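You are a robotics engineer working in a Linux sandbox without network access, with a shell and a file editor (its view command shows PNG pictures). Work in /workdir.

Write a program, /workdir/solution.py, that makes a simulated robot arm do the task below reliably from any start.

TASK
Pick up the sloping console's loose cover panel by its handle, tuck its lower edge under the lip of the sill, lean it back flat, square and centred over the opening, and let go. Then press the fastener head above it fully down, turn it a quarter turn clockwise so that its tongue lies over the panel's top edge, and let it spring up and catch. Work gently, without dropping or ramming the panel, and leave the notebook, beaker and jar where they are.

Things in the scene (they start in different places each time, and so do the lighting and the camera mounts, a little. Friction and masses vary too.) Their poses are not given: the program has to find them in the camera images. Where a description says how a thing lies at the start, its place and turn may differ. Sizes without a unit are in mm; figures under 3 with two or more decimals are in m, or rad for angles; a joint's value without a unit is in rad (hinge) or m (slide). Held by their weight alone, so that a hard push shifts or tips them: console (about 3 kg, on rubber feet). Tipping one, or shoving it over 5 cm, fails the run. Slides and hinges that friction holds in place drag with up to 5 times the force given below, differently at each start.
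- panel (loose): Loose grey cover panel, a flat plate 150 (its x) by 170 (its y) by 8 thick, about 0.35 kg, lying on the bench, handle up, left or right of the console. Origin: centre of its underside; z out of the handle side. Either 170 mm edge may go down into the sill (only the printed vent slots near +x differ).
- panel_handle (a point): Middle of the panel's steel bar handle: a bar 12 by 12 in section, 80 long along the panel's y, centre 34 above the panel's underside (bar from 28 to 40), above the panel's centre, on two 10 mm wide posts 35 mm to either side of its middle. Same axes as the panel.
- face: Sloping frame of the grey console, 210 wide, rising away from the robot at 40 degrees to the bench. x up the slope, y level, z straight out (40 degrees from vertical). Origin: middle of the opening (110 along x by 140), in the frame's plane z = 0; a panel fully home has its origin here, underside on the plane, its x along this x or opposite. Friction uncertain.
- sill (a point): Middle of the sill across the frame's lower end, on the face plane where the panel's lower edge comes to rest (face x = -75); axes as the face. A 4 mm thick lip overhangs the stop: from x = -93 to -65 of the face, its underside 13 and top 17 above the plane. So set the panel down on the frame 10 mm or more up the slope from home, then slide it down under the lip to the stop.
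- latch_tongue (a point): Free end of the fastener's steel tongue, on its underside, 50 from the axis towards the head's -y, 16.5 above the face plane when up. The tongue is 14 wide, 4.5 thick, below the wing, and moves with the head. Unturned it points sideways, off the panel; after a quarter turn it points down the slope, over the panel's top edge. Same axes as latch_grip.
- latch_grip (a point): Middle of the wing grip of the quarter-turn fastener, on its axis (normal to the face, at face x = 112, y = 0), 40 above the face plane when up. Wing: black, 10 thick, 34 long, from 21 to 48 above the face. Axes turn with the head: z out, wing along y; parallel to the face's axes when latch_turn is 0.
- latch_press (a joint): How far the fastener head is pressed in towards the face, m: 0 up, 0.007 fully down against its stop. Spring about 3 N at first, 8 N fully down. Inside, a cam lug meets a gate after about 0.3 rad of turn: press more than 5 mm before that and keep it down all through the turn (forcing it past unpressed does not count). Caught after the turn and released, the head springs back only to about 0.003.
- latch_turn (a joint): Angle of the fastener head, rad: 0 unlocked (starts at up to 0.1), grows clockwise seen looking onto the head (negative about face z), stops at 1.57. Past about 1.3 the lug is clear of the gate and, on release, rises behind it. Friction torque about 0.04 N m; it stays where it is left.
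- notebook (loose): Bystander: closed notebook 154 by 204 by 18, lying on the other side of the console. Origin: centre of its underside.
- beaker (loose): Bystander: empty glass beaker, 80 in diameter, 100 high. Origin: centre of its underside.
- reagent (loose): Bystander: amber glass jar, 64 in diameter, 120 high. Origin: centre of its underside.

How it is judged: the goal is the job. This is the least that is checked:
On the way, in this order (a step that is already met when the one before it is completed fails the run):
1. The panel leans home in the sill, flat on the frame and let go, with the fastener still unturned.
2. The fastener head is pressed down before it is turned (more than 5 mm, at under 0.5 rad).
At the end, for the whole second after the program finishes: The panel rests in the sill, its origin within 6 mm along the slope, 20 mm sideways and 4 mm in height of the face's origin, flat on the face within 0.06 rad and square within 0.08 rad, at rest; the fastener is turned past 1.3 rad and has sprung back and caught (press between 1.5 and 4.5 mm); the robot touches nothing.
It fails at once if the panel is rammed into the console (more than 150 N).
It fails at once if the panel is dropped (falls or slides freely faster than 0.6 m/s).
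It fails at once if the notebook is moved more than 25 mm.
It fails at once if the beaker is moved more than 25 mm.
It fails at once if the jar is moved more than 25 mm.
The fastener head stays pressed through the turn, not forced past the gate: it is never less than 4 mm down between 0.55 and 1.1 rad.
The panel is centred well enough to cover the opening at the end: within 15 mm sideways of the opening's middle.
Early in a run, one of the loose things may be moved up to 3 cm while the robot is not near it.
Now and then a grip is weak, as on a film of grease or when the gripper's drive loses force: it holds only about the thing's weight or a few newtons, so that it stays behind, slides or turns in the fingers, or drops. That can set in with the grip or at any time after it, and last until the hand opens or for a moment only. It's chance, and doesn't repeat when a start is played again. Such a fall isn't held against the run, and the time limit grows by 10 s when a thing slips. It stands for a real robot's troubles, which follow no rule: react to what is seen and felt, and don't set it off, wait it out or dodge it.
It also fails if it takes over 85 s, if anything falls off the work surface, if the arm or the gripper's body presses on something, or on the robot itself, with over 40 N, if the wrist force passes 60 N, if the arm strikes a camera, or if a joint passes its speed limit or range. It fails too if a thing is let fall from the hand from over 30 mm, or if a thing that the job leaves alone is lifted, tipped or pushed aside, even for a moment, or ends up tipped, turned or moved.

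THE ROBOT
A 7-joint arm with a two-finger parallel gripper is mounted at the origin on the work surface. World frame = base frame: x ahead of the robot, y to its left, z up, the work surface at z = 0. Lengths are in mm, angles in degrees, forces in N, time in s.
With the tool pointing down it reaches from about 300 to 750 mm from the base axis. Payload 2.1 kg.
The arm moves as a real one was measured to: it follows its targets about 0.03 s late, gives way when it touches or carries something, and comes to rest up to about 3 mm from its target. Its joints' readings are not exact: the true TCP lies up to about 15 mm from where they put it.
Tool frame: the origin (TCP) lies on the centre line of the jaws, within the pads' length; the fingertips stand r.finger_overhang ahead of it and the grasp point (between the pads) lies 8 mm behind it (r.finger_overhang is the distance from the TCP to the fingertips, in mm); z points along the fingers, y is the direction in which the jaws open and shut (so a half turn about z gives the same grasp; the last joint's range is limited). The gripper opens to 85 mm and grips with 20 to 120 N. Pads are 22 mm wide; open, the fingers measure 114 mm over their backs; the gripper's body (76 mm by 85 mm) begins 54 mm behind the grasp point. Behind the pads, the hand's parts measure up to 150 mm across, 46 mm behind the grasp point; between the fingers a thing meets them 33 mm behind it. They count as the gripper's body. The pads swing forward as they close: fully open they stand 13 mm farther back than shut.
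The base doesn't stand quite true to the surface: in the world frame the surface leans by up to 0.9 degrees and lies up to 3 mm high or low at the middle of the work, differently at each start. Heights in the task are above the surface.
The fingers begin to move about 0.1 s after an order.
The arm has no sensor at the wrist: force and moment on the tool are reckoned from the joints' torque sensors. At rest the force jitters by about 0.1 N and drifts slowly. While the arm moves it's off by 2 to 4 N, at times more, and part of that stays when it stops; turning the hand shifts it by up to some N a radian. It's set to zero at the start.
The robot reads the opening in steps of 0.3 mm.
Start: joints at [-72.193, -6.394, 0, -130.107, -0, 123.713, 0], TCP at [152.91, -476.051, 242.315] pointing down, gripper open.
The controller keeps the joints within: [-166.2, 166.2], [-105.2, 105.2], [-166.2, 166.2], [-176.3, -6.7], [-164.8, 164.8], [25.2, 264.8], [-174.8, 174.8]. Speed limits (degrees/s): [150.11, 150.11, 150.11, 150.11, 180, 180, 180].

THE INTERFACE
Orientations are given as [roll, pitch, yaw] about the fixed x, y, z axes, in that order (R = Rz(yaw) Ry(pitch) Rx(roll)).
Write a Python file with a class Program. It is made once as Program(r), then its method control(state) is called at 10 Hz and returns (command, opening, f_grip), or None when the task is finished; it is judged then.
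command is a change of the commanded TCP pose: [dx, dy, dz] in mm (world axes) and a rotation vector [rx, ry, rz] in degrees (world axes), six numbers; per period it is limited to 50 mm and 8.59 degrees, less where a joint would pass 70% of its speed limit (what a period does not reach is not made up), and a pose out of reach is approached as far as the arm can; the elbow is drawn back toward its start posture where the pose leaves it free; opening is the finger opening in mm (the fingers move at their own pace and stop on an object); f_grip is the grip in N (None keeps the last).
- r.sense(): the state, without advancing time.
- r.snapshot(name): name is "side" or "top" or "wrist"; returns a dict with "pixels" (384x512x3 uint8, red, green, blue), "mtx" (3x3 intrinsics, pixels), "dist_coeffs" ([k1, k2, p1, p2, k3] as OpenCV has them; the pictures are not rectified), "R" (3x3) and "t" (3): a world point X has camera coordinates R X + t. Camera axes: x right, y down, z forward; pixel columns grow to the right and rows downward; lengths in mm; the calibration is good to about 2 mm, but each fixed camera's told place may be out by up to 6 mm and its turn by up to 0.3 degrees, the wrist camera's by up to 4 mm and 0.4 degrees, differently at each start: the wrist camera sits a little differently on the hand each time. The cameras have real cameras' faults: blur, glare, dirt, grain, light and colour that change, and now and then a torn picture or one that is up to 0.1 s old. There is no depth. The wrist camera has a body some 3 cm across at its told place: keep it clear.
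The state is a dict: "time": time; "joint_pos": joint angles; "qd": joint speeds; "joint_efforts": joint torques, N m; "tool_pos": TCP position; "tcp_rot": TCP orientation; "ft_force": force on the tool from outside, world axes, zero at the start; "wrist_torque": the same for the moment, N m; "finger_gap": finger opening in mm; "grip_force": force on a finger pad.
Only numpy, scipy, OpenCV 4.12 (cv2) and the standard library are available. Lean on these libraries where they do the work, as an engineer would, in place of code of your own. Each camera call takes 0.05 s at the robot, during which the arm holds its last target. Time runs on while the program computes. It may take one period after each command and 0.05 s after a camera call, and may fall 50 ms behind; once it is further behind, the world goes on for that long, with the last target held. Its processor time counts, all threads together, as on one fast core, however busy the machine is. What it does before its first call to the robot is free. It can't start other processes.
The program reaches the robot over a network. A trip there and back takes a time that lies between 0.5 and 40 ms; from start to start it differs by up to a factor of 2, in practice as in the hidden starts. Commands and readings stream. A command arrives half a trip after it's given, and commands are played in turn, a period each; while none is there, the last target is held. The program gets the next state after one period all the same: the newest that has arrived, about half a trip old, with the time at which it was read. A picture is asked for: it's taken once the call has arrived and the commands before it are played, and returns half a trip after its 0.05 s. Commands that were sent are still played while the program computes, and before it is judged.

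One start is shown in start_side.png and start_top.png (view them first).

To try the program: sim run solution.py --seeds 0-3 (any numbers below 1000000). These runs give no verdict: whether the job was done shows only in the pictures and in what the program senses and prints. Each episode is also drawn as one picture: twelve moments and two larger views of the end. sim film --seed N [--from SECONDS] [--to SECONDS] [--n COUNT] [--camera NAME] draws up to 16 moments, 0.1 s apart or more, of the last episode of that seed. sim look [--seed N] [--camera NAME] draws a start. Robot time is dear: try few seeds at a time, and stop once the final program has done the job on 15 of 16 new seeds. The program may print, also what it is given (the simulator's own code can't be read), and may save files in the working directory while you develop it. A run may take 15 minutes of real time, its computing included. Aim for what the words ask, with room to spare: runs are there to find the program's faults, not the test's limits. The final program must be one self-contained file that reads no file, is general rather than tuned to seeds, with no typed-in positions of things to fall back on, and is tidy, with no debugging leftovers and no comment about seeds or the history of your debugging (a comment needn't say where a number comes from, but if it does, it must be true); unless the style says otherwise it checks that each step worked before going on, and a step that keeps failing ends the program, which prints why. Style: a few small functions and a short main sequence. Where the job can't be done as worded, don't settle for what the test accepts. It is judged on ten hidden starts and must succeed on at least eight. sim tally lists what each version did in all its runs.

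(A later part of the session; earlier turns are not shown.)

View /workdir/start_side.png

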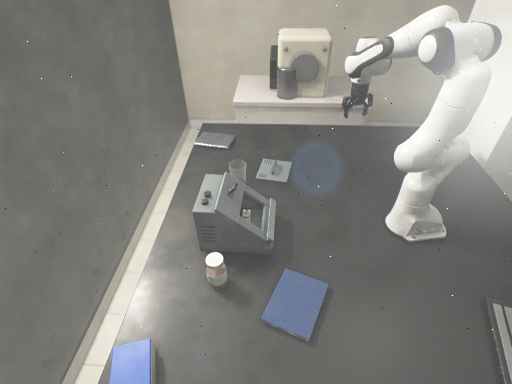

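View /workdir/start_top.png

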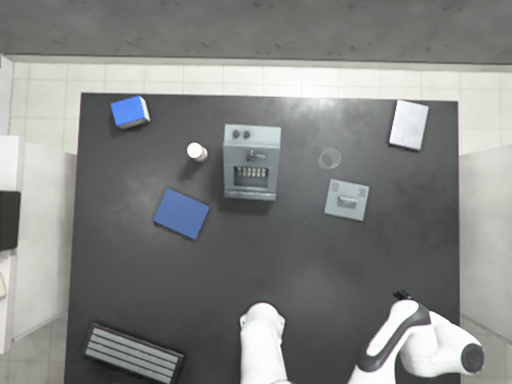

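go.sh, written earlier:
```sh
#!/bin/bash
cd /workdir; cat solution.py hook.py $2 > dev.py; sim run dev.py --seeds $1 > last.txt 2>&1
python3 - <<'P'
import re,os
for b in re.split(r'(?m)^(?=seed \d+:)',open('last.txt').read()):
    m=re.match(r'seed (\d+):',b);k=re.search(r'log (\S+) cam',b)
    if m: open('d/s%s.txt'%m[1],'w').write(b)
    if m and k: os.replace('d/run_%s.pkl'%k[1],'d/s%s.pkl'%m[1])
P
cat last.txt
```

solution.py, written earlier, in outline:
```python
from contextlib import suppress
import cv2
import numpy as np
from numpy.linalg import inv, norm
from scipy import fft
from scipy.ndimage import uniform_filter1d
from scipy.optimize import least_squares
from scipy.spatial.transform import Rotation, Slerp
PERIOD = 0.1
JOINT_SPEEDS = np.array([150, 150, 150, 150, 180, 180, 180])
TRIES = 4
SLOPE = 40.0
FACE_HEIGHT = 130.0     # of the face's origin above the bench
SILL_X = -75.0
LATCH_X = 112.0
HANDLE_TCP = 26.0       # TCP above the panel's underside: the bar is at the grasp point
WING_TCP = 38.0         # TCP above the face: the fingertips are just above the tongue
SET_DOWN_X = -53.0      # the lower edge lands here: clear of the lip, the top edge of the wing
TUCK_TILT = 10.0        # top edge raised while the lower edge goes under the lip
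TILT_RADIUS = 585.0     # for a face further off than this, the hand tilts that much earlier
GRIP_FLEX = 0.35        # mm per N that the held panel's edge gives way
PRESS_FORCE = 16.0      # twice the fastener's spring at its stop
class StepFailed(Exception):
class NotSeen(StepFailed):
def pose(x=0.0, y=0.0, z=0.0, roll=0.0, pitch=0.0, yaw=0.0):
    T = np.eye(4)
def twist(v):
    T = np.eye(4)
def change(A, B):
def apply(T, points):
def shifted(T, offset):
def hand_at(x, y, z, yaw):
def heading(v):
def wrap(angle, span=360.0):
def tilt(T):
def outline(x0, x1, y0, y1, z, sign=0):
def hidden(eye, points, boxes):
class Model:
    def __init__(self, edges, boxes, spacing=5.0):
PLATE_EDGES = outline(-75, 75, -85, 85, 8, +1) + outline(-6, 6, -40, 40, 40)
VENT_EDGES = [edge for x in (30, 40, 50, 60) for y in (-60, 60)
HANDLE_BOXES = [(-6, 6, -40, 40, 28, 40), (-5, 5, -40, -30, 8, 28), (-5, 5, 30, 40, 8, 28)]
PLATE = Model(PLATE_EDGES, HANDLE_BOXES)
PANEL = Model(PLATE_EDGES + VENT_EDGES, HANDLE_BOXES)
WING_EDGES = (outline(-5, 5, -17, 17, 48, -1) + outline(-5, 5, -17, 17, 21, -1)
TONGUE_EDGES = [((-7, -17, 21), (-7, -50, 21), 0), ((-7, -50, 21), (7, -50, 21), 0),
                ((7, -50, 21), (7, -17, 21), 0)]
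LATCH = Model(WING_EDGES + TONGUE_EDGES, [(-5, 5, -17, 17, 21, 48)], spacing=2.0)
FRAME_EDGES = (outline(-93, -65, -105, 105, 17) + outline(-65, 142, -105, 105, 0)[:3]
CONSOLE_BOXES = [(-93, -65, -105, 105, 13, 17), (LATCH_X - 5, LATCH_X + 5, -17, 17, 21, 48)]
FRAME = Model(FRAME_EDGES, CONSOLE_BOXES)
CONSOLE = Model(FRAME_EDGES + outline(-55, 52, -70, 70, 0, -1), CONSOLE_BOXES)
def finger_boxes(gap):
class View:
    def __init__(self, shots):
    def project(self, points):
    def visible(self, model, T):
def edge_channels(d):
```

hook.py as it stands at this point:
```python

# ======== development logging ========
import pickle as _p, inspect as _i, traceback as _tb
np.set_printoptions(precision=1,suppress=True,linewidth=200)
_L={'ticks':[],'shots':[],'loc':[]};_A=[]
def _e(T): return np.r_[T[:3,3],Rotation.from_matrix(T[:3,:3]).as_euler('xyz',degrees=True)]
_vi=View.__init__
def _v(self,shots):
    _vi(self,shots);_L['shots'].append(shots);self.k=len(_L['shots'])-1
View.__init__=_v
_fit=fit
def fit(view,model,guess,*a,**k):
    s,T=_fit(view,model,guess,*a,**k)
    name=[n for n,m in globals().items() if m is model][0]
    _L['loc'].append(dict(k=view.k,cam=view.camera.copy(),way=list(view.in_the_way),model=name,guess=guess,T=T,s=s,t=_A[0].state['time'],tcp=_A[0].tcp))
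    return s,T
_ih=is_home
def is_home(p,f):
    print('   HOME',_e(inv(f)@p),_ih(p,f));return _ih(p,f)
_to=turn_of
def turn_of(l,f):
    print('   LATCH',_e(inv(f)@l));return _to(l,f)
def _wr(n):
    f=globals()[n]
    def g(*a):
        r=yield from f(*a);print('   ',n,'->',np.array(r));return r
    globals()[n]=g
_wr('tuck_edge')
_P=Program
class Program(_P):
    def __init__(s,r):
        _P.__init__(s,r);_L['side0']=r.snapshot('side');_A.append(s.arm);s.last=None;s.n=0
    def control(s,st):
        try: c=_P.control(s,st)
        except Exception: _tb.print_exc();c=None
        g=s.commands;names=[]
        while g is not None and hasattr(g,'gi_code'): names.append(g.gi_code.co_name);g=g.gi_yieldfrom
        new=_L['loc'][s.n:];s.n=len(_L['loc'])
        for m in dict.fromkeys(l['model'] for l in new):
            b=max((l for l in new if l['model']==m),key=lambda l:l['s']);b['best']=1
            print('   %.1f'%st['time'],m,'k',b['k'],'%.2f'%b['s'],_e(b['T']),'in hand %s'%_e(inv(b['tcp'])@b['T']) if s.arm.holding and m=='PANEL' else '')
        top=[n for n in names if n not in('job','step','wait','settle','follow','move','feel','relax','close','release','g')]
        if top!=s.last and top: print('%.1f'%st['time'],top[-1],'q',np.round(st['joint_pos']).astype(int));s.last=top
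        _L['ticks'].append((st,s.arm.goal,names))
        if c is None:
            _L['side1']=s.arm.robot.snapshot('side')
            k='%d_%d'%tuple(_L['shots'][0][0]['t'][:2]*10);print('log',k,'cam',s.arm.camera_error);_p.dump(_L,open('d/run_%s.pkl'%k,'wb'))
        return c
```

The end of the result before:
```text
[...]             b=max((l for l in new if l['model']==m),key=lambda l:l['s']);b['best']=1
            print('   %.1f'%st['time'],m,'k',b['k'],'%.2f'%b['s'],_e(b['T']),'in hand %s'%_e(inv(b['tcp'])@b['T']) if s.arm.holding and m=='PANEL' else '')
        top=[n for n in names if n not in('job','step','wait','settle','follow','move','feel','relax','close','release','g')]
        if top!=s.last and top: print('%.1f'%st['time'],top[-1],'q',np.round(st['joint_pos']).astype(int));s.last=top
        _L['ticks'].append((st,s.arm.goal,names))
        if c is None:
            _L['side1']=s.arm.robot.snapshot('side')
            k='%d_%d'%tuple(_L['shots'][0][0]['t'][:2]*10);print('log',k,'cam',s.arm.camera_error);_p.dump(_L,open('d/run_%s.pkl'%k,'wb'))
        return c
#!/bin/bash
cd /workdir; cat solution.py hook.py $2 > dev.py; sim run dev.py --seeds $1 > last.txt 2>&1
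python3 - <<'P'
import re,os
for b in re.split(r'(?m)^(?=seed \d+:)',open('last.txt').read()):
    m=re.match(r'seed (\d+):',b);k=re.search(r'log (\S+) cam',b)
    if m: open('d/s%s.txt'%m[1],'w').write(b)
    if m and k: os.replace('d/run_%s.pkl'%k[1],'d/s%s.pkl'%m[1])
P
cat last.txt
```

```bash
cd /workdir; head -45 d/s18.txt
```

View /workdir/pics/film_46_18.png

```text
seed 18: stopped at 85.00 s: out of time (85.0 s, 1.78 s of it while the program computed)
  peaks (forces smoothed over 0.04 s; joint_speed as a share of its limit): {'wrist_N': 18.99, 'joint_speed': 0.74}
  printed:
    0.1 survey_console q [ -72   -6    0 -130    0  124    0]
       5.3 CONSOLE k 2 0.53 [637.5  16.9 140.6   0.6 -40.5 -13.6] 
    5.3 survey_panel q [  10    9    9 -148   51  213 -115]
       9.9 PANEL k 3 0.91 [520.8 364.5  12.6  -0.2  -2.    8.4] 
    The console has moved: measuring it again.
       11.9 PANEL k 4 0.93 [517.9 365.2  11.6   0.5  -1.1   8.5] 
    11.9 survey_console q [  24   26   12 -107   -7  133  -59]
       16.2 CONSOLE k 6 0.52 [638.2  16.3 139.5  -0.4 -40.7 -13.4] 
    16.2 survey_panel q [   0   11   19 -143   57  213 -123]
       20.7 PANEL k 7 0.92 [520.9 364.4  12.5  -0.2  -2.    8.4] 
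       22.8 PANEL k 8 0.92 [517.9 365.1  11.6   0.6  -1.1   8.5] 
    22.8 grasp_panel q [  23   27   12 -107   -8  133  -59]
    25.8 bring_from_bench q [  31   32    4 -110   -3  143  -61]
       26.8 PANEL k 9 0.80 [518.5 365.6  28.8   0.7  -0.8   8.4] in hand [   3.1    0.    26.5 -179.9   -0.3   90.1]
       32.5 PANEL k 10 0.66 [611.7  11.4 193.7  -0.4 -46.5 -12.6] in hand [  -8.2   -2.6   16.9 -179.2   -4.6   89.6]
    32.5 touch_frame q [   3   12   16 -143   55  214 -121]
    35.4 tuck_edge q [  25   20   -8 -141   42  218 -103]
    The panel met something 15 mm above the frame.
    36.2 touch_frame q [  29   20  -12 -142   42  218 -102]
    38.1 tuck_edge q [  34   20  -18 -141   40  216 -100]
    The panel met something 17 mm above the frame.
    38.9 touch_frame q [  36   20  -20 -142   40  216 -100]
    41.3 tuck_edge q [  38   21  -21 -143   37  217  -96]
    The panel met something 15 mm above the frame.
    Panel: its edge does not go in to the sill.
    42.2 put_down q [  39   20  -23 -143   38  217  -96]
    43.4 withdraw q [  39   21  -23 -143   37  217  -95]
    44.8 inspect_face q [  45   13  -24 -149   46  218 -103]
       HOME [ 0.4 11.8 -1.  -0.1 -0.7 -0. ] False
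    The panel lies on the face, but not home.
       46.7 FRAME k 11 0.71 [638.3  13.8 140.6   0.3 -41.3 -13.7] 
       46.7 PANEL k 11 0.84 [642.   25.  140.1   0.3 -41.9 -13.7] 
    46.7 bring_from_face q [  38    6  -16 -138   78  205  -51]
       50.1 PANEL k 12 0.83 [636.1  24.8 140.9  -1.3 -38.2 -13.2] 
    50.1 grasp_panel q [ -30   10   52 -127  106  210 -175]
    53.1 bring_from_face q [ -23   27   46 -121   91  216 -167]
       56.4 PANEL k 13 0.72 [623.8  19.5 188.1   1.1 -50.1 -13.8] in hand [   4.9   -0.    26.  -179.2   -0.9   90. ]
    56.4 touch_frame q [ -11   13   30 -143   55  216 -123]
    59.4 tuck_edge q [  19   17   -3 -142   43  215 -107]
        tuck_edge -> [-80.5   8.2]
    63.6 seat_panel q [  32   17  -16 -148   36  217  -96]
    66.1 withdraw q [  48   17  -34 -141   45  197 -106]
```

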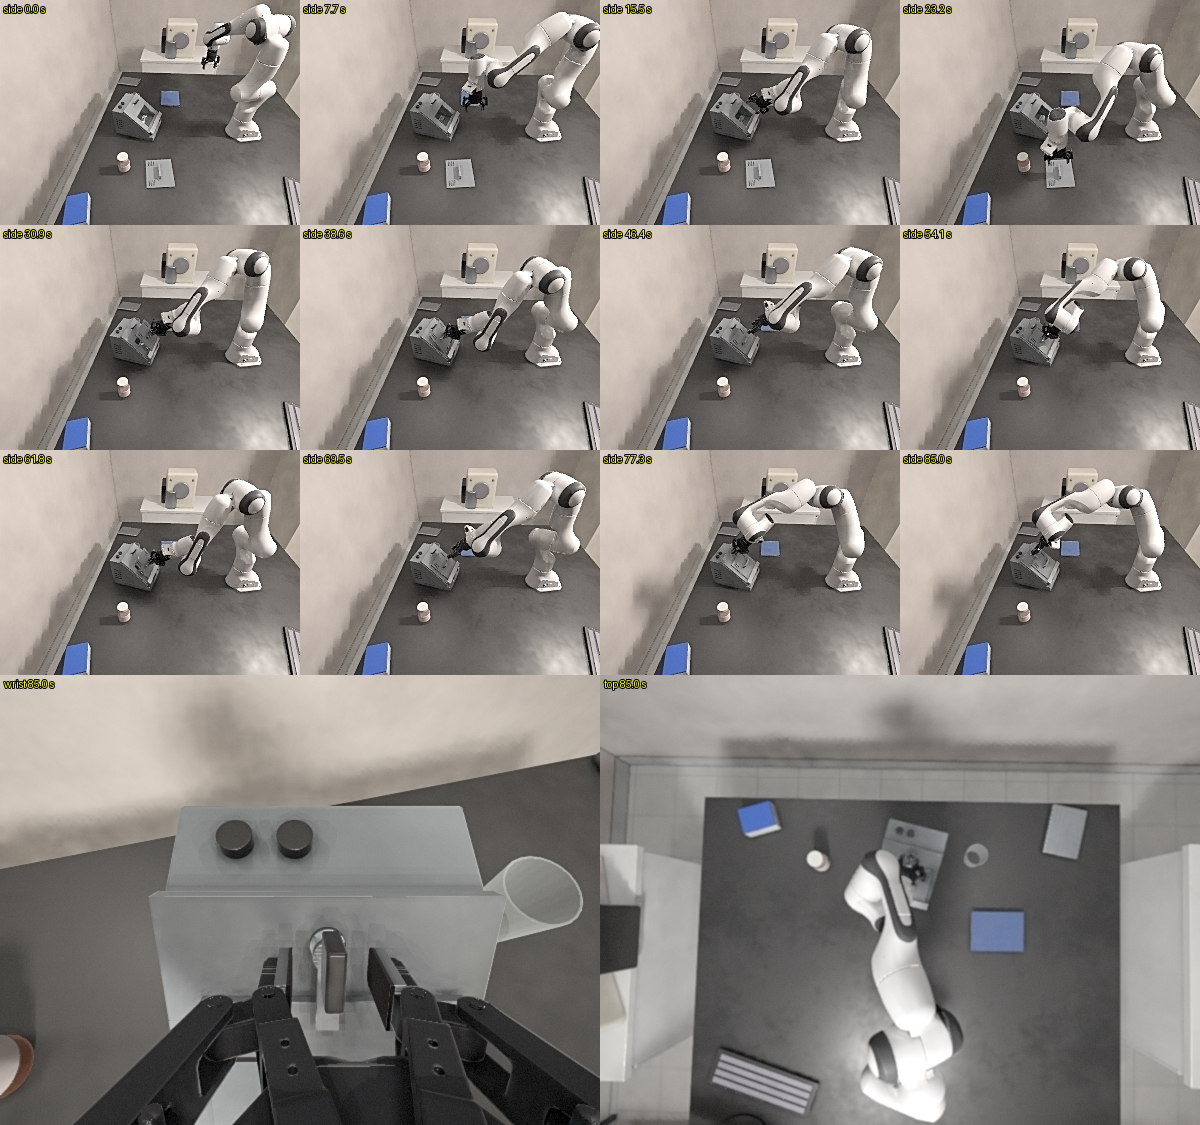

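```bash
cd /workdir; sed -i "s/        except Exception: _tb.print_exc();c=None/        except Exception: _tb.print_exc();c=None\n        if st['time']>_STOP: c=None/; s/^_L={/_STOP=94.5\n_L={/" hook.py
echo "_STOP=33" > stop.py; ./go.sh 18 stop.py; cat ov.py; grep -h -B1 -A4 "has moved" d/s17.txt d/s19.txt; grep -h "CONSOLE" d/s17.txt d/s19.txt
```

```text
seed 18: ran (34.4 s, 0.81 s of it while the program computed)
  peaks (forces smoothed over 0.04 s; joint_speed as a share of its limit): {'wrist_N': 5.96, 'joint_speed': 0.72}
  printed:
    0.1 survey_console q [ -72   -6    0 -130    0  124    0]
       5.1 CONSOLE k 2 0.53 [637.3  17.2 140.8   0.5 -40.5 -13.6] 
    5.1 survey_panel q [  11    9    8 -148   50  213 -115]
       9.3 PANEL k 3 0.92 [520.8 364.7  12.5  -0.2  -2.    8.4] 
    The console has moved: measuring it again.
       11.4 PANEL k 4 0.93 [517.8 365.2  11.9   0.6  -1.1   8.5] 
    11.4 survey_console q [  23   27   13 -107   -8  133  -58]
       15.7 CONSOLE k 6 0.50 [638.2  16.3 139.2  -0.5 -40.7 -13.4] 
    15.7 survey_panel q [   0   11   19 -143   57  213 -123]
       20.4 PANEL k 7 0.91 [520.9 364.4  12.5  -0.1  -2.    8.4] 
       22.6 PANEL k 8 0.93 [517.8 365.4  11.7   0.6  -1.1   8.5] 
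    22.6 grasp_panel q [  23   27   12 -107   -8  133  -59]
    25.5 bring_from_bench q [  31   32    4 -110   -3  143  -62]
       26.5 PANEL k 9 0.82 [518.3 365.6  28.8   0.7  -0.8   8.5] in hand [   3.     0.    26.6 -179.9   -0.3   90. ]
       32.2 PANEL k 10 0.62 [621.6  21.9 189.9  -0.3 -50.5 -13.1] in hand [   4.1   -0.8   24.4 -179.5   -0.6   90. ]
    32.2 touch_frame q [   3   12   17 -143   55  215 -121]
    log 192_5727 cam [-2.8  0.5  0. ]
seed 18 drawn, picture: /workdir/pics/film_47_18.png
1 run
from dbg import *
import pickle,sys,solution
ims=[]
for a in sys.argv[1:]:
    s,ks=a.split(':');L=pickle.load(open(f'd/s{s}.pkl','rb'))
    for k in map(int,ks.split(',')):
        v=View(L['shots'][k]);it=[l for l in L['loc'] if l.get('best') and l['k']==k]
        if it: v.camera=it[0]['cam'];v.in_the_way=it[0]['way']
        im=draw(v,[(getattr(solution,l['model']),l['T']) for l in it])[:640,100:950].copy();cv2.putText(im,f'{s}:{k}',(5,25),0,.8,(0,255,255),2);ims.append(im)
sheet(ims,2)
       9.8 PANEL k 3 1.00 [451.9 307.5  13.7   1.   -1.2   1.1] 
    The console has moved: measuring it again.
       11.8 PANEL k 4 0.95 [452.9 310.   13.6   0.8  -1.9   1.1] 
    11.8 survey_console q [  31   13    4 -128   -1  141  124]
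       15.3 CONSOLE k 6 0.48 [600.8 -44.4 134.5   0.5 -40.4  -4.7] 
    15.3 survey_panel q [ -21    3   17 -159    1  212   89]
--
       10.3 PANEL k 3 0.92 [471.  421.6   9.9   0.4  -0.8   3.6] 
    The console has moved: measuring it again.
       12.3 PANEL k 4 0.89 [471.5 424.    8.6   0.8  -0.4   3.7] 
    12.3 survey_console q [  28   27   15 -108   -9  134  -46]
       16.8 CONSOLE k 6 0.62 [609.9  59.2 137.1   0.5 -40.4 -14.6] 
    16.8 survey_panel q [   5   11   24 -144   67  217 -125]
       5.0 CONSOLE k 2 0.56 [599.9 -42.1 134.9   0.9 -40.5  -4.6] 
       15.3 CONSOLE k 6 0.48 [600.8 -44.4 134.5   0.5 -40.4  -4.7] 
       5.5 CONSOLE k 2 0.64 [610.   59.9 134.9   0.1 -40.7 -13.9] 
       16.8 CONSOLE k 6 0.62 [609.9  59.2 137.1   0.5 -40.4 -14.6]
```

```bash
cd /workdir; cat > chk.py <<'E'
import pickle,sys,numpy as np,solution as S,cv2
from solution import *
np.set_printoptions(precision=1,suppress=True)
for s in sys.argv[1:]:
    L=pickle.load(open(f'd/s{s}.pkl','rb'))
    tops=[k for k,sh in enumerate(L['shots']) if np.allclose(sh[0]['t'],L['shots'][0][0]['t'])]
    v=View(L['shots'][0])
    sc,f=search(v, CONSOLE, pose(570, 0, FACE_HEIGHT), (200, 250),np.arange(-36, 37, 3), 4, mount=pose(pitch=-SLOPE))
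    out=[]
    for k in tops:
        v=View(L['shots'][k])
        sc,g=search(v, CONSOLE, levelled(f) @ pose(z=FACE_HEIGHT), (45, 45),np.arange(-4, 5), 2, mount=pose(pitch=-SLOPE))
        out.append(f'k{k} {sc:.2f} {g[:2,3]} {heading(g[:3,0]):.0f}')
    w=[l for l in L['loc'] if l.get('best') and l['model']=='CONSOLE']
    print(s,' | '.join(out),'wrist',[l['T'][:2,3] for l in w])
E
python3 chk.py 0 10 14 15 16 17 18 19; python3 ov.py 18:2,9,10 0:2
```

View /workdir/m.png

```text
0 k0 0.54 [589.5  -1.9] -15 | k1 0.54 [589.5  -1.9] -15 | k5 0.54 [589.5  -1.9] -15 | k7 0.54 [589.5  -1.9] -15 | k12 0.54 [589.5  -1.9] -15 wrist [array([589.3,   3.2])]
10 k0 0.61 [608.  -79.6] -11 | k1 0.61 [608.  -79.6] -11 wrist [array([598.7, -64.7])]
14 k0 0.46 [594.1  27.2] 12 | k1 0.45 [594.1  27.2] 12 wrist [array([587.7,  28.1])]
15 k0 0.44 [597.6  23.1] -15 | k1 0.44 [597.6  23.1] -15 wrist [array([605.5,  22.5])]
16 k0 0.42 [569.8  10. ] -4 | k1 0.43 [570.  12.] -4 wrist [array([573.7,  22. ])]
17 k0 0.52 [576.2 -57.8] -4 | k1 0.52 [576.2 -57.8] -4 | k5 0.53 [592.  -41.4] -4 wrist [array([599.9, -42.1]), array([600.8, -44.4])]
18 k0 0.48 [619.6  14.5] -13 | k1 0.48 [619.6  14.5] -13 | k5 0.53 [635.7  13.1] -13 wrist [array([637.3,  17.2]), array([638.2,  16.3])]
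19 k0 0.44 [636.   60.4] -13 | k1 0.44 [636.   60.4] -13 | k5 0.40 [605.5  60.8] -14 wrist [array([610. ,  59.9]), array([609.9,  59.2])]
```

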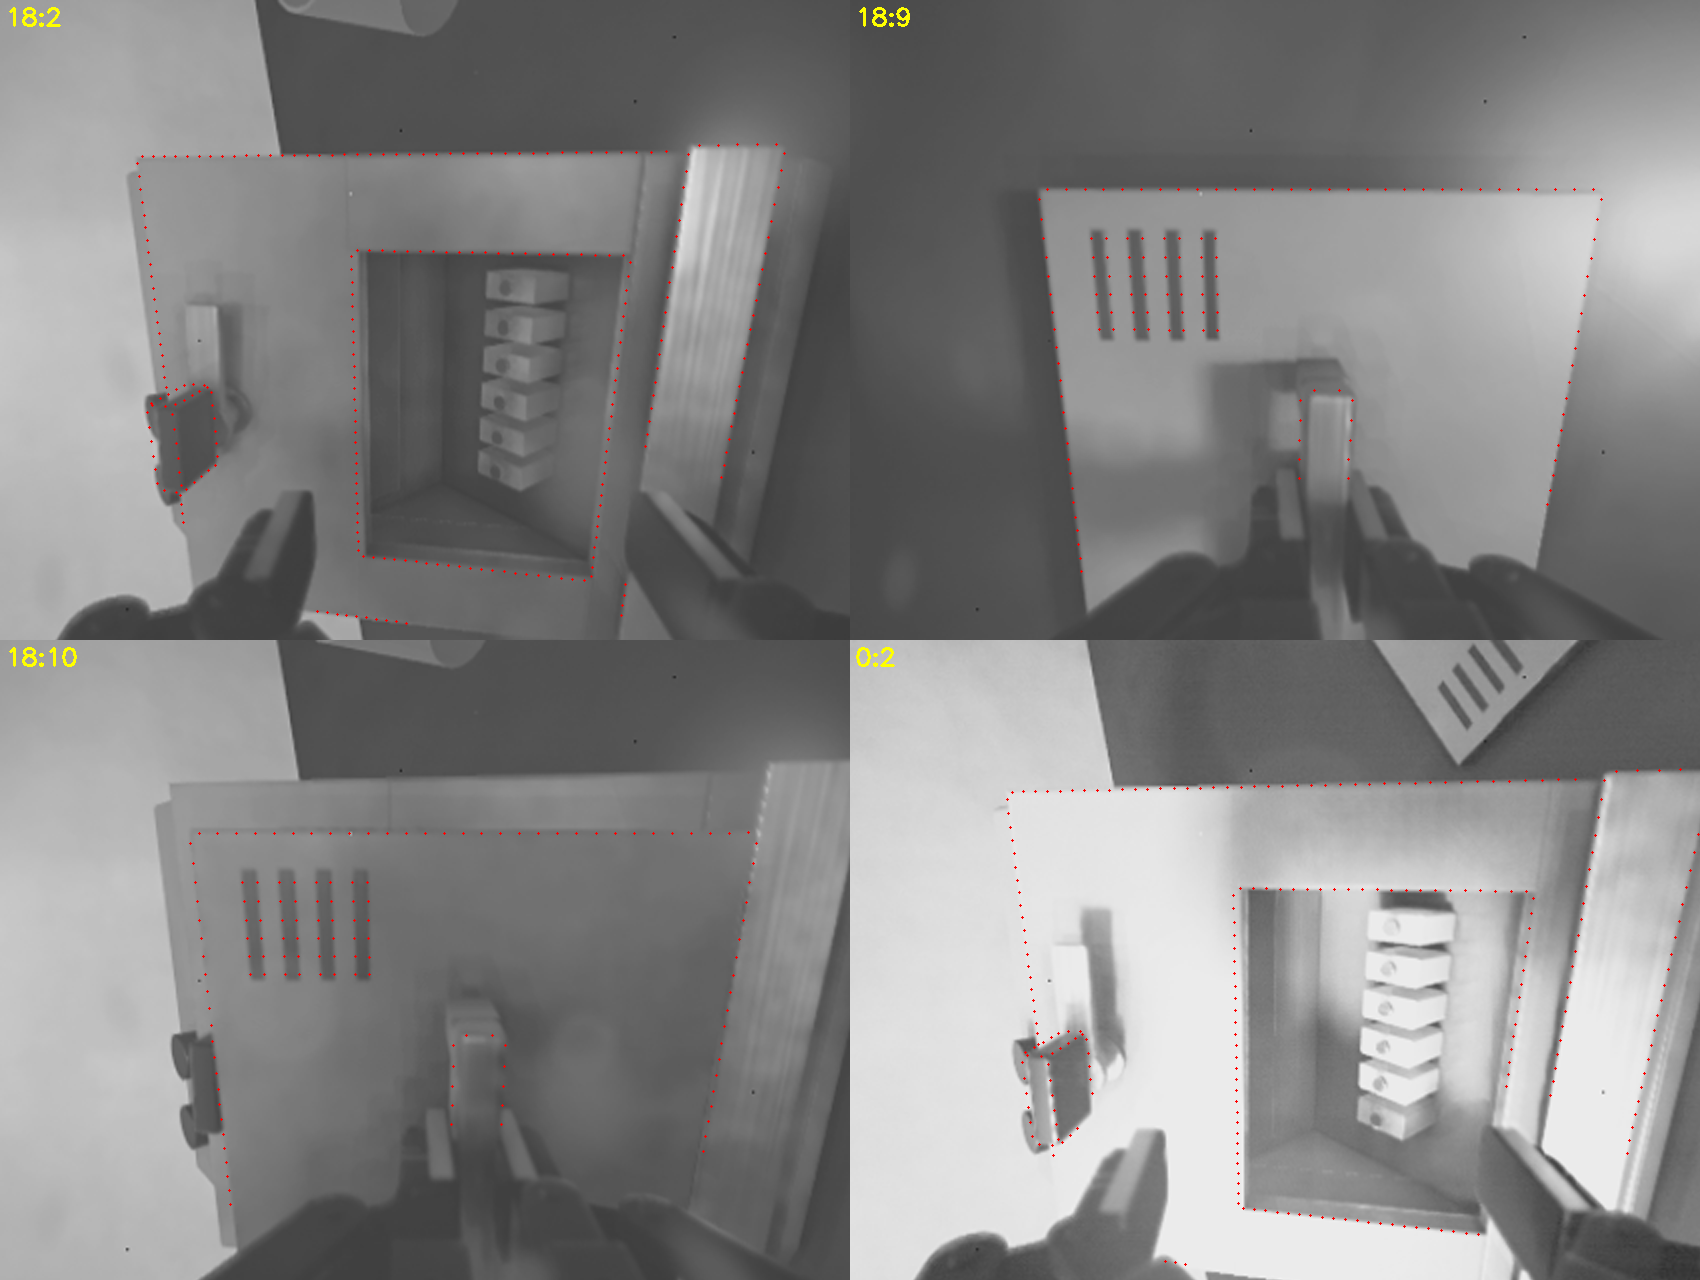

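```bash
cd /workdir; cat > chk2.py <<'E'
import pickle,sys,glob,numpy as np,solution as S,cv2
from solution import *
np.set_printoptions(precision=1,suppress=True,linewidth=200)
def e(T): return np.r_[T[:3,3],Rotation.from_matrix(T[:3,:3]).as_euler('xyz',degrees=True)]
for s in range(0,20):
    try: L=pickle.load(open(f'd/s{s}.pkl','rb'))
    except Exception as x: continue
    seen=set()
    for l in L['loc']:
        if l['model']!='PANEL' or l['k'] in seen: continue
        seen.add(l['k'])
        st=min(L['ticks'],key=lambda t:abs(t[0]['time']-l['t']))[0]
        if st['finger_gap']>16: continue
        v=View(L['shots'][l['k']]);v.camera=l['cam'];v.in_the_way=l['way']
        g=l['guess']
        s0,T=fit(v,PANEL,g,(5,5,5,2,2,2))
        swung = [g @ pose(z=34, roll=roll) @ pose(z=z - 34) for roll in (-14, -7, 0, 7, 14) for z in (0, -8, -16)]
        m=sorted([search(v,PANEL,p,(3,16),(0,),2) for p in swung],key=lambda m:-m[0])
        alt=[fit(v,PANEL,t,(3,8,8,5,1,1)) for _,t in m[:3]]
        try: F=e(inv(g)@locate_held_panel(v,g))
        except NotSeen: F='notseen'
        print(s,l['k'],'%.1f'%l['t'],'%.2f'%s0,e(inv(g)@T),'| alt',*['%.2f %s'%(a,e(inv(g)@t)[:4]) for a,t in alt],'| now',F)
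E
python3 chk2.py; grep -h "tuck_edge ->" d/s*.txt | tr -s ' \n' ' '
```

```text
0 6 15.6 0.77 [-0.4  0.5 -4.9 -0.2  0.4  0. ] | alt 0.77 [-0.4  0.5 -4.9 -0.2] 0.77 [-0.4  0.5 -4.8 -0.2] 0.77 [-0.4  0.4 -4.9 -0.3] | now [-0.4  0.5 -4.9 -0.2  0.4  0. ]
0 13 27.3 0.78 [-0.2  0.7 -0.9 -0.2  0.8 -0. ] | alt 0.79 [-0.2  0.7 -0.9 -0.2] 0.80 [-0.2  0.7 -1.  -0.3] 0.78 [-0.2  0.7 -0.9 -0.1] | now [-0.2  0.7 -0.9 -0.2  0.8 -0. ]
0 14 32.0 0.60 [ 0.8 -0.2 -1.2 -0.   0.1 -0.7] | alt 0.57 [ 0.8 -0.3 -1.2 -0.1] 0.60 [ 0.8 -0.2 -1.2 -0. ] 0.59 [ 0.8 -0.2 -1.   0.2] | now [ 0.8 -0.3 -1.2 -0.   0.1 -0.7]
1 5 14.4 0.32 [ 0.8  0.7 -3.2 -0.2 -0.2  0.1] | alt 0.94 [  0.9   1.4 -18.    0.1] 0.93 [  0.9   1.4 -18.    0. ] 0.93 [  0.9   1.4 -17.9  -0.1] | now [  0.9   1.4 -18.    0.1   0.4   0.1]
1 11 25.8 0.92 [ 1.   0.9 -0.1  0.   0.4  0.2] | alt 0.91 [ 1.   0.9 -0.1  0.1] 0.92 [ 0.8  0.9 -0.2  0.2] 0.95 [ 1.1  0.9 -0.1 -0. ] | now [ 1.   0.9 -0.1  0.   0.4  0.2]
1 12 31.0 0.70 [-0.8 -0.2 -0.4  0.2 -0.6 -0.1] | alt 0.71 [-0.8 -0.2 -0.4  0.2] 0.70 [-0.8 -0.1 -0.4  0.3] 0.64 [-0.2 -0.2 -0.1 -0.3] | now [-0.8 -0.2 -0.4  0.2 -0.6 -0.1]
2 5 15.1 0.94 [ 0.4  0.5 -0.1 -0.2  0.3 -0.1] | alt 0.94 [ 0.4  0.5 -0.1 -0.2] 0.95 [ 0.5  0.5 -0.2 -0.2] 0.94 [ 0.6  0.5 -0.2 -0.1] | now [ 0.4  0.5 -0.1 -0.2  0.3 -0.1]
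2 6 20.6 0.79 [-0.4  0.4 -0.1 -0.1 -0.4  0.3] | alt 0.78 [-0.4  0.4 -0.1 -0.1] 0.78 [-0.3  0.4 -0.   0.1] 0.79 [-0.4  0.4 -0.1 -0.1] | now [-0.4  0.4 -0.1 -0.1 -0.4  0.3]
3 5 17.1 0.93 [ 1.2  0.8 -0.1  0.4 -0.4 -0. ] | alt 0.96 [ 1.3  0.8 -0.1  0.4] 0.96 [ 1.3  0.8 -0.1  0.4] 0.95 [ 1.3  0.8 -0.1  0.4] | now [ 1.2  0.8 -0.1  0.4 -0.4 -0. ]
3 6 22.2 0.81 [-0.6  0.2 -0.2 -0.2  0.1  0.1] | alt 0.81 [-0.6  0.2 -0.2 -0.2] 0.69 [-0.6 -3.4 -0.2 -0.2] 0.69 [-0.6  2.5 -0.1 -0.4] | now [-0.6  0.2 -0.2 -0.2  0.1  0.1]
4 5 16.4 0.85 [-0.2  0.6 -3.2 -0.   0.3  0.1] | alt 0.84 [-0.2  0.6 -3.2 -0.1] 0.84 [-0.2  0.6 -3.2 -0. ] 0.84 [-0.1  0.6 -3.3 -0.1] | now [-0.2  0.6 -3.2 -0.   0.3  0.1]
4 6 21.9 0.78 [-0.6  0.2 -0.3 -0.  -0.7  0.3] | alt 0.80 [-0.6  0.2 -0.3  0. ] 0.77 [ 0.1  0.7 -0.6  0.3] 0.73 [-0.1  0.3  0.2  1.6] | now [-0.6  0.2 -0.3 -0.  -0.7  0.3]
5 5 18.8 0.93 [ 0.5 -0.4 -0.4 -0.4  0.6 -0.2] | alt 0.93 [ 0.5 -0.4 -0.4 -0.5] 0.93 [ 0.5 -0.4 -0.4 -0.5] 0.93 [ 0.6 -0.4 -0.4 -0.5] | now [ 0.5 -0.4 -0.4 -0.4  0.6 -0.2]
5 6 24.5 0.82 [-0.7  1.9  0.5 -0.1  0.2  0. ] | alt 0.83 [-0.6  1.9  0.2 -0.4] 0.78 [-0.6  1.9  0.4  0.1] 0.80 [-0.6  1.9  0.2 -0. ] | now [-0.7  1.9  0.5 -0.1  0.2  0. ]
6 5 15.8 0.92 [ 0.5 -0.1  0.1 -0.   0.2 -0. ] | alt 0.92 [ 0.5 -0.1  0.1 -0. ] 0.92 [ 0.5 -0.1  0.1  0. ] 0.92 [ 0.5 -0.1  0.  -0.1] | now [ 0.5 -0.1  0.1 -0.   0.2 -0. ]
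6 11 28.6 0.83 [ 0.1 -0.1 -0.1 -0.   0.2 -0. ] | alt 0.83 [ 0.1 -0.1 -0.1 -0. ] 0.84 [ 0.2 -0.1 -0.2 -0.2] 0.78 [ 0.4 -0.1 -1.4 -1. ] | now [ 0.1 -0.1 -0.1 -0.   0.2 -0. ]
6 12 33.2 0.78 [-0.   0.9 -0.5  0.1  0.2 -0.1] | alt 0.77 [-0.   0.9 -0.5  0. ] 0.78 [-0.   0.9 -0.6 -0. ] 0.77 [-0.   0.9 -0.5  0.1] | now [-0.   0.9 -0.5  0.1  0.2 -0.1]
7 5 17.6 0.33 [-1.3  2.1  1.  -0.3  2.5  0.2] | alt 0.98 [  0.1   1.3 -18.1  -0. ] 0.98 [  0.1   1.3 -18.    0. ] 0.96 [  0.1   1.3 -18.    0.2] | now [  0.1   1.3 -18.1  -0.    0.1   0.3]
7 11 30.1 0.95 [ 0.1  0.2  0.  -0.  -0.   0.2] | alt 0.95 [ 0.1  0.2  0.  -0. ] 0.94 [ 0.1  0.2  0.  -0.1] 0.95 [0.2 0.2 0.  0. ] | now [ 0.1  0.2  0.  -0.  -0.   0.2]
7 12 35.7 0.72 [-0.1  1.5  0.3  0.3 -0.1 -0.1] | alt 0.59 [ 0.8  1.4 -1.7  2.8] 0.72 [0.  1.5 0.3 0.4] 0.45 [ 1.2  0.8  4.6 11.4] | now [-0.1  1.5  0.3  0.3 -0.1 -0.1]
8 5 17.0 0.94 [ 0.5  0.6 -0.4  0.6  0.2  0.1] | alt 0.94 [ 0.5  0.6 -0.4  0.7] 0.94 [ 0.5  0.6 -0.4  0.7] 0.90 [ 0.1  0.6 -0.7  1. ] | now [ 0.5  0.6 -0.4  0.6  0.2  0.1]
8 12 36.2 0.96 [ 0.3  1.  -0.6  0.7  0.   0. ] | alt 0.96 [ 0.3  1.  -0.6  0.7] 0.96 [ 0.3  1.  -0.6  0.7] 0.96 [ 0.2  1.  -0.6  0.8] | now [ 0.3  1.  -0.6  0.7  0.   0. ]
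8 13 40.5 0.78 [-0.1 -0.3 -0.2  0.1 -0.4  0.1] | alt 0.78 [-0.1 -0.3 -0.2  0.1] 0.78 [-0.1 -0.4 -0.2  0.2] 0.83 [-2.4 -0.5  5.5  0. ] | now [-0.1 -0.3 -0.2  0.1 -0.4  0.1]
9 5 16.2 0.93 [ 0.8  0.3 -0.1  0.3 -0.1  0. ] | alt 0.93 [ 0.8  0.3 -0.1  0.3] 0.94 [ 0.7  0.4 -0.1  0.4] 0.96 [ 0.6  0.4 -0.2  0.4] | now [ 0.8  0.3 -0.1  0.3 -0.1  0. ]
9 6 22.2 0.96 [-0.5  0.8  0.1 -0.  -0.4 -0.1] | alt 0.96 [-0.5  0.8  0.1 -0. ] 0.96 [-0.5  0.8  0.   0. ] 0.91 [-0.4  0.8  0.2 -0.1] | now [-0.5  0.8  0.1 -0.  -0.4 -0.1]
10 5 14.6 0.92 [ 0.1  0.7 -0.1 -0.2  0.2 -0. ] | alt 0.91 [ 0.   0.7 -0.1 -0.2] 0.92 [ 0.1  0.7 -0.1 -0.3] 0.92 [ 0.1  0.7 -0.1 -0.2] | now [ 0.1  0.7 -0.1 -0.2  0.2 -0. ]
10 6 18.7 0.69 [-0.4  0.3 -0.4  0.1  0.1  0.2] | alt 0.69 [-0.4  0.3 -0.4  0.1] 0.68 [-0.3  0.3 -0.5 -0. ] 0.69 [-0.4  0.4 -0.4  0.3] | now [-0.4  0.2 -0.4  0.2  0.1  0.3]
10 9 40.2 0.75 [-0.3  0.5 -1.2 -0.4  0.5  0.3] | alt 0.68 [ 0.1  0.7 -2.2 -2.3] 0.72 [-0.2  0.6 -1.3 -0.8] 0.69 [ 0.   1.  -1.8 -1.9] | now [-0.3  0.5 -1.2 -0.4  0.5  0.3]
11 5 15.0 0.91 [ 0.8  0.2 -0.3 -0.1  0.5  0. ] | alt 0.91 [ 0.8  0.2 -0.3 -0.1] 0.92 [ 1.1  0.2 -0.4  0. ] 0.92 [ 1.1  0.2 -0.5 -0.1] | now [ 0.8  0.2 -0.3 -0.1  0.5  0. ]
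11 6 20.2 0.75 [-0.5  0.1  0.  -0.2 -0.2  0.2] | alt 0.75 [-0.5  0.1  0.  -0.2] 0.74 [-0.5  0.1 -0.  -0.2] 0.77 [-0.5  0.1  0.1 -0.1] | now [-0.5  0.1  0.  -0.2 -0.2  0.2]
12 5 14.8 0.93 [ 0.3  0.7  0.1 -0.2 -0.  -0.1] | alt 0.93 [ 0.3  0.7  0.1 -0.2] 0.93 [ 0.3  0.7  0.1 -0.2] 0.93 [ 0.3  0.7  0.2 -0.1] | now [ 0.3  0.7  0.1 -0.2 -0.  -0.1]
12 6 19.9 0.82 [-0.1 -0.4  0.2  0.9 -0.3  0. ] | alt 0.81 [-0.1 -0.4  0.2  0.9] 0.80 [-0.  -0.4  0.1  1.1] 0.80 [-0.1 -0.4  0.1  0.9] | now [-0.1 -0.4  0.2  0.9 -0.3  0. ]
13 5 16.6 0.95 [ 0.1  0.8 -0.3 -0.   0.4 -0. ] | alt 0.95 [ 0.1  0.8 -0.3 -0. ] 0.90 [ 0.4  0.7 -0.5 -0. ] 0.90 [ 0.4  0.7 -0.5 -0. ] | now [ 0.1  0.8 -0.3 -0.   0.4 -0. ]
13 6 22.3 0.70 [-0.4  1.1 -0.1  0.3 -0.4  0.2] | alt 0.69 [-0.4  1.1 -0.1  0.4] 0.70 [-0.4  1.  -0.4 -0.3] 0.70 [-0.4  1.1  0.   0.5] | now [-0.4  1.1 -0.1  0.3 -0.4  0.2]
14 5 18.1 0.88 [ 0.6  0.6 -0.6  0.9 -0.6 -0.3] | alt 0.88 [ 0.9  0.6 -0.3  0.6] 0.88 [ 0.9  0.6 -0.4  0.7] 0.86 [ 0.5  0.6 -0.9  1.3] | now [ 0.6  0.6 -0.6  0.9 -0.6 -0.3]
14 6 22.6 0.85 [ 0.2 -1.2  0.9 -1.3  0.4  0.2] | alt 0.85 [ 0.2 -1.2  1.  -1.4] 0.86 [ 0.2 -1.2  1.  -1.4] 0.85 [ 0.2 -1.2  0.5 -1. ] | now [ 0.2 -1.2  0.9 -1.3  0.4  0.2]
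15 5 16.2 0.93 [ 0.1 -0.1  0.2 -0.  -0.   0.1] | alt 0.93 [ 0.1 -0.1  0.1 -0.1] 0.88 [ 0.6 -0.1 -0.1  0. ] 0.89 [ 0.4 -0.1 -0.1 -0.1] | now [ 0.1 -0.1  0.2 -0.  -0.   0.1]
15 6 20.5 0.65 [ 0.3  0.4  0.1  0.8  0.4 -0.1] | alt 0.67 [0.2 0.4 0.1 0.8] 0.66 [0.3 0.4 0.1 1. ] 0.67 [0.3 0.3 0.  0.7] | now [ 0.3  0.4  0.1  0.8  0.4 -0.1]
16 5 15.2 0.95 [ 0.2  1.3 -0.   0.4  0.3  0. ] | alt 0.93 [ 0.2  1.3 -0.   0.4] 0.93 [ 0.1  1.3 -0.1  0.5] 0.94 [ 0.2  1.3 -0.   0.4] | now [ 0.2  1.3 -0.   0.4  0.3  0. ]
16 6 19.9 0.83 [-0.2  0.3  0.4  0.3 -0.4 -0.2] | alt 0.83 [-0.2  0.3  0.4  0.3] 0.85 [-0.2  0.3  0.4  0.3] 0.84 [-0.2  0.3  0.4  0.3] | now [-0.2  0.3  0.4  0.3 -0.4 -0.2]
17 9 25.5 0.96 [ 0.4  0.2 -0.4  0.4  0.3 -0.1] | alt 0.96 [ 0.4  0.2 -0.4  0.4] 0.94 [ 0.2  0.2 -0.5  0.6] 0.94 [ 0.2  0.2 -0.5  0.6] | now [ 0.4  0.2 -0.4  0.4  0.3 -0.1]
17 10 29.5 0.91 [-0.2  0.1  0.1 -0.1  0.2  0. ] | alt 0.91 [-0.2  0.1  0.1 -0.1] 0.93 [-0.6  0.2 -0.1  0.1] 0.88 [-0.1  0.1  0.2 -0.2] | now [-0.2  0.1  0.1 -0.1  0.2  0. ]
18 9 26.5 0.82 [ 0.4  0.2  0.5  0.1  0.3 -0. ] | alt 0.82 [0.4 0.2 0.5 0.1] 0.81 [0.5 0.2 0.4 0.1] 0.83 [0.4 0.2 0.4 0. ] | now [ 0.4  0.2  0.5  0.1  0.3 -0. ]
18 10 32.2 0.62 [-0.8  1.1  2.1  0.4  0.3  0.1] | alt 0.55 [ -1.2 -12.5   3.    1.9] 0.49 [ -1.7 -12.3   4.7   2.1] 0.40 [-0.1  0.4  0.5  6.3] | now [ -2.6 -11.3  11.2   0.9   4.8   0.5]
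19 9 27.8 0.95 [ 0.1  0.8 -0.  -0.1  0.6 -0.2] | alt 0.95 [ 0.1  0.8 -0.  -0.1] 0.95 [ 0.1  0.8 -0.  -0.2] 0.94 [ 0.2  0.8 -0.  -0.1] | now [ 0.1  0.8 -0.  -0.1  0.6 -0.2]
19 10 32.6 0.83 [-0.4  0.4  0.7  0.3 -0.7  0. ] | alt 0.83 [-0.4  0.4  0.7  0.3] 0.83 [-0.4  0.4  0.8  0.3] 0.67 [ -0.7 -12.4   0.2   0.1] | now [-0.4  0.4  0.7  0.3 -0.7  0. ]
 tuck_edge -> [-75.2 -1.9] tuck_edge -> [-72.5 -0.9] tuck_edge -> [-75.3 0.9] tuck_edge -> [-77.9 -1.7] tuck_edge -> [-76.8 -0.4] tuck_edge -> [-76.6 -1.5] tuck_edge -> [-72. 1.7] tuck_edge -> [-75.2 -0.5] tuck_edge -> [-73.7 -1.1] tuck_edge -> [-74.9 0.3] tuck_edge -> [-77. -1.1] tuck_edge ->-77.6 tuck_edge ->-73.8 tuck_edge ->-76.3 tuck_edge ->-76.8 tuck_edge ->-78.5 tuck_edge ->-80.9 tuck_edge ->-75.4
```

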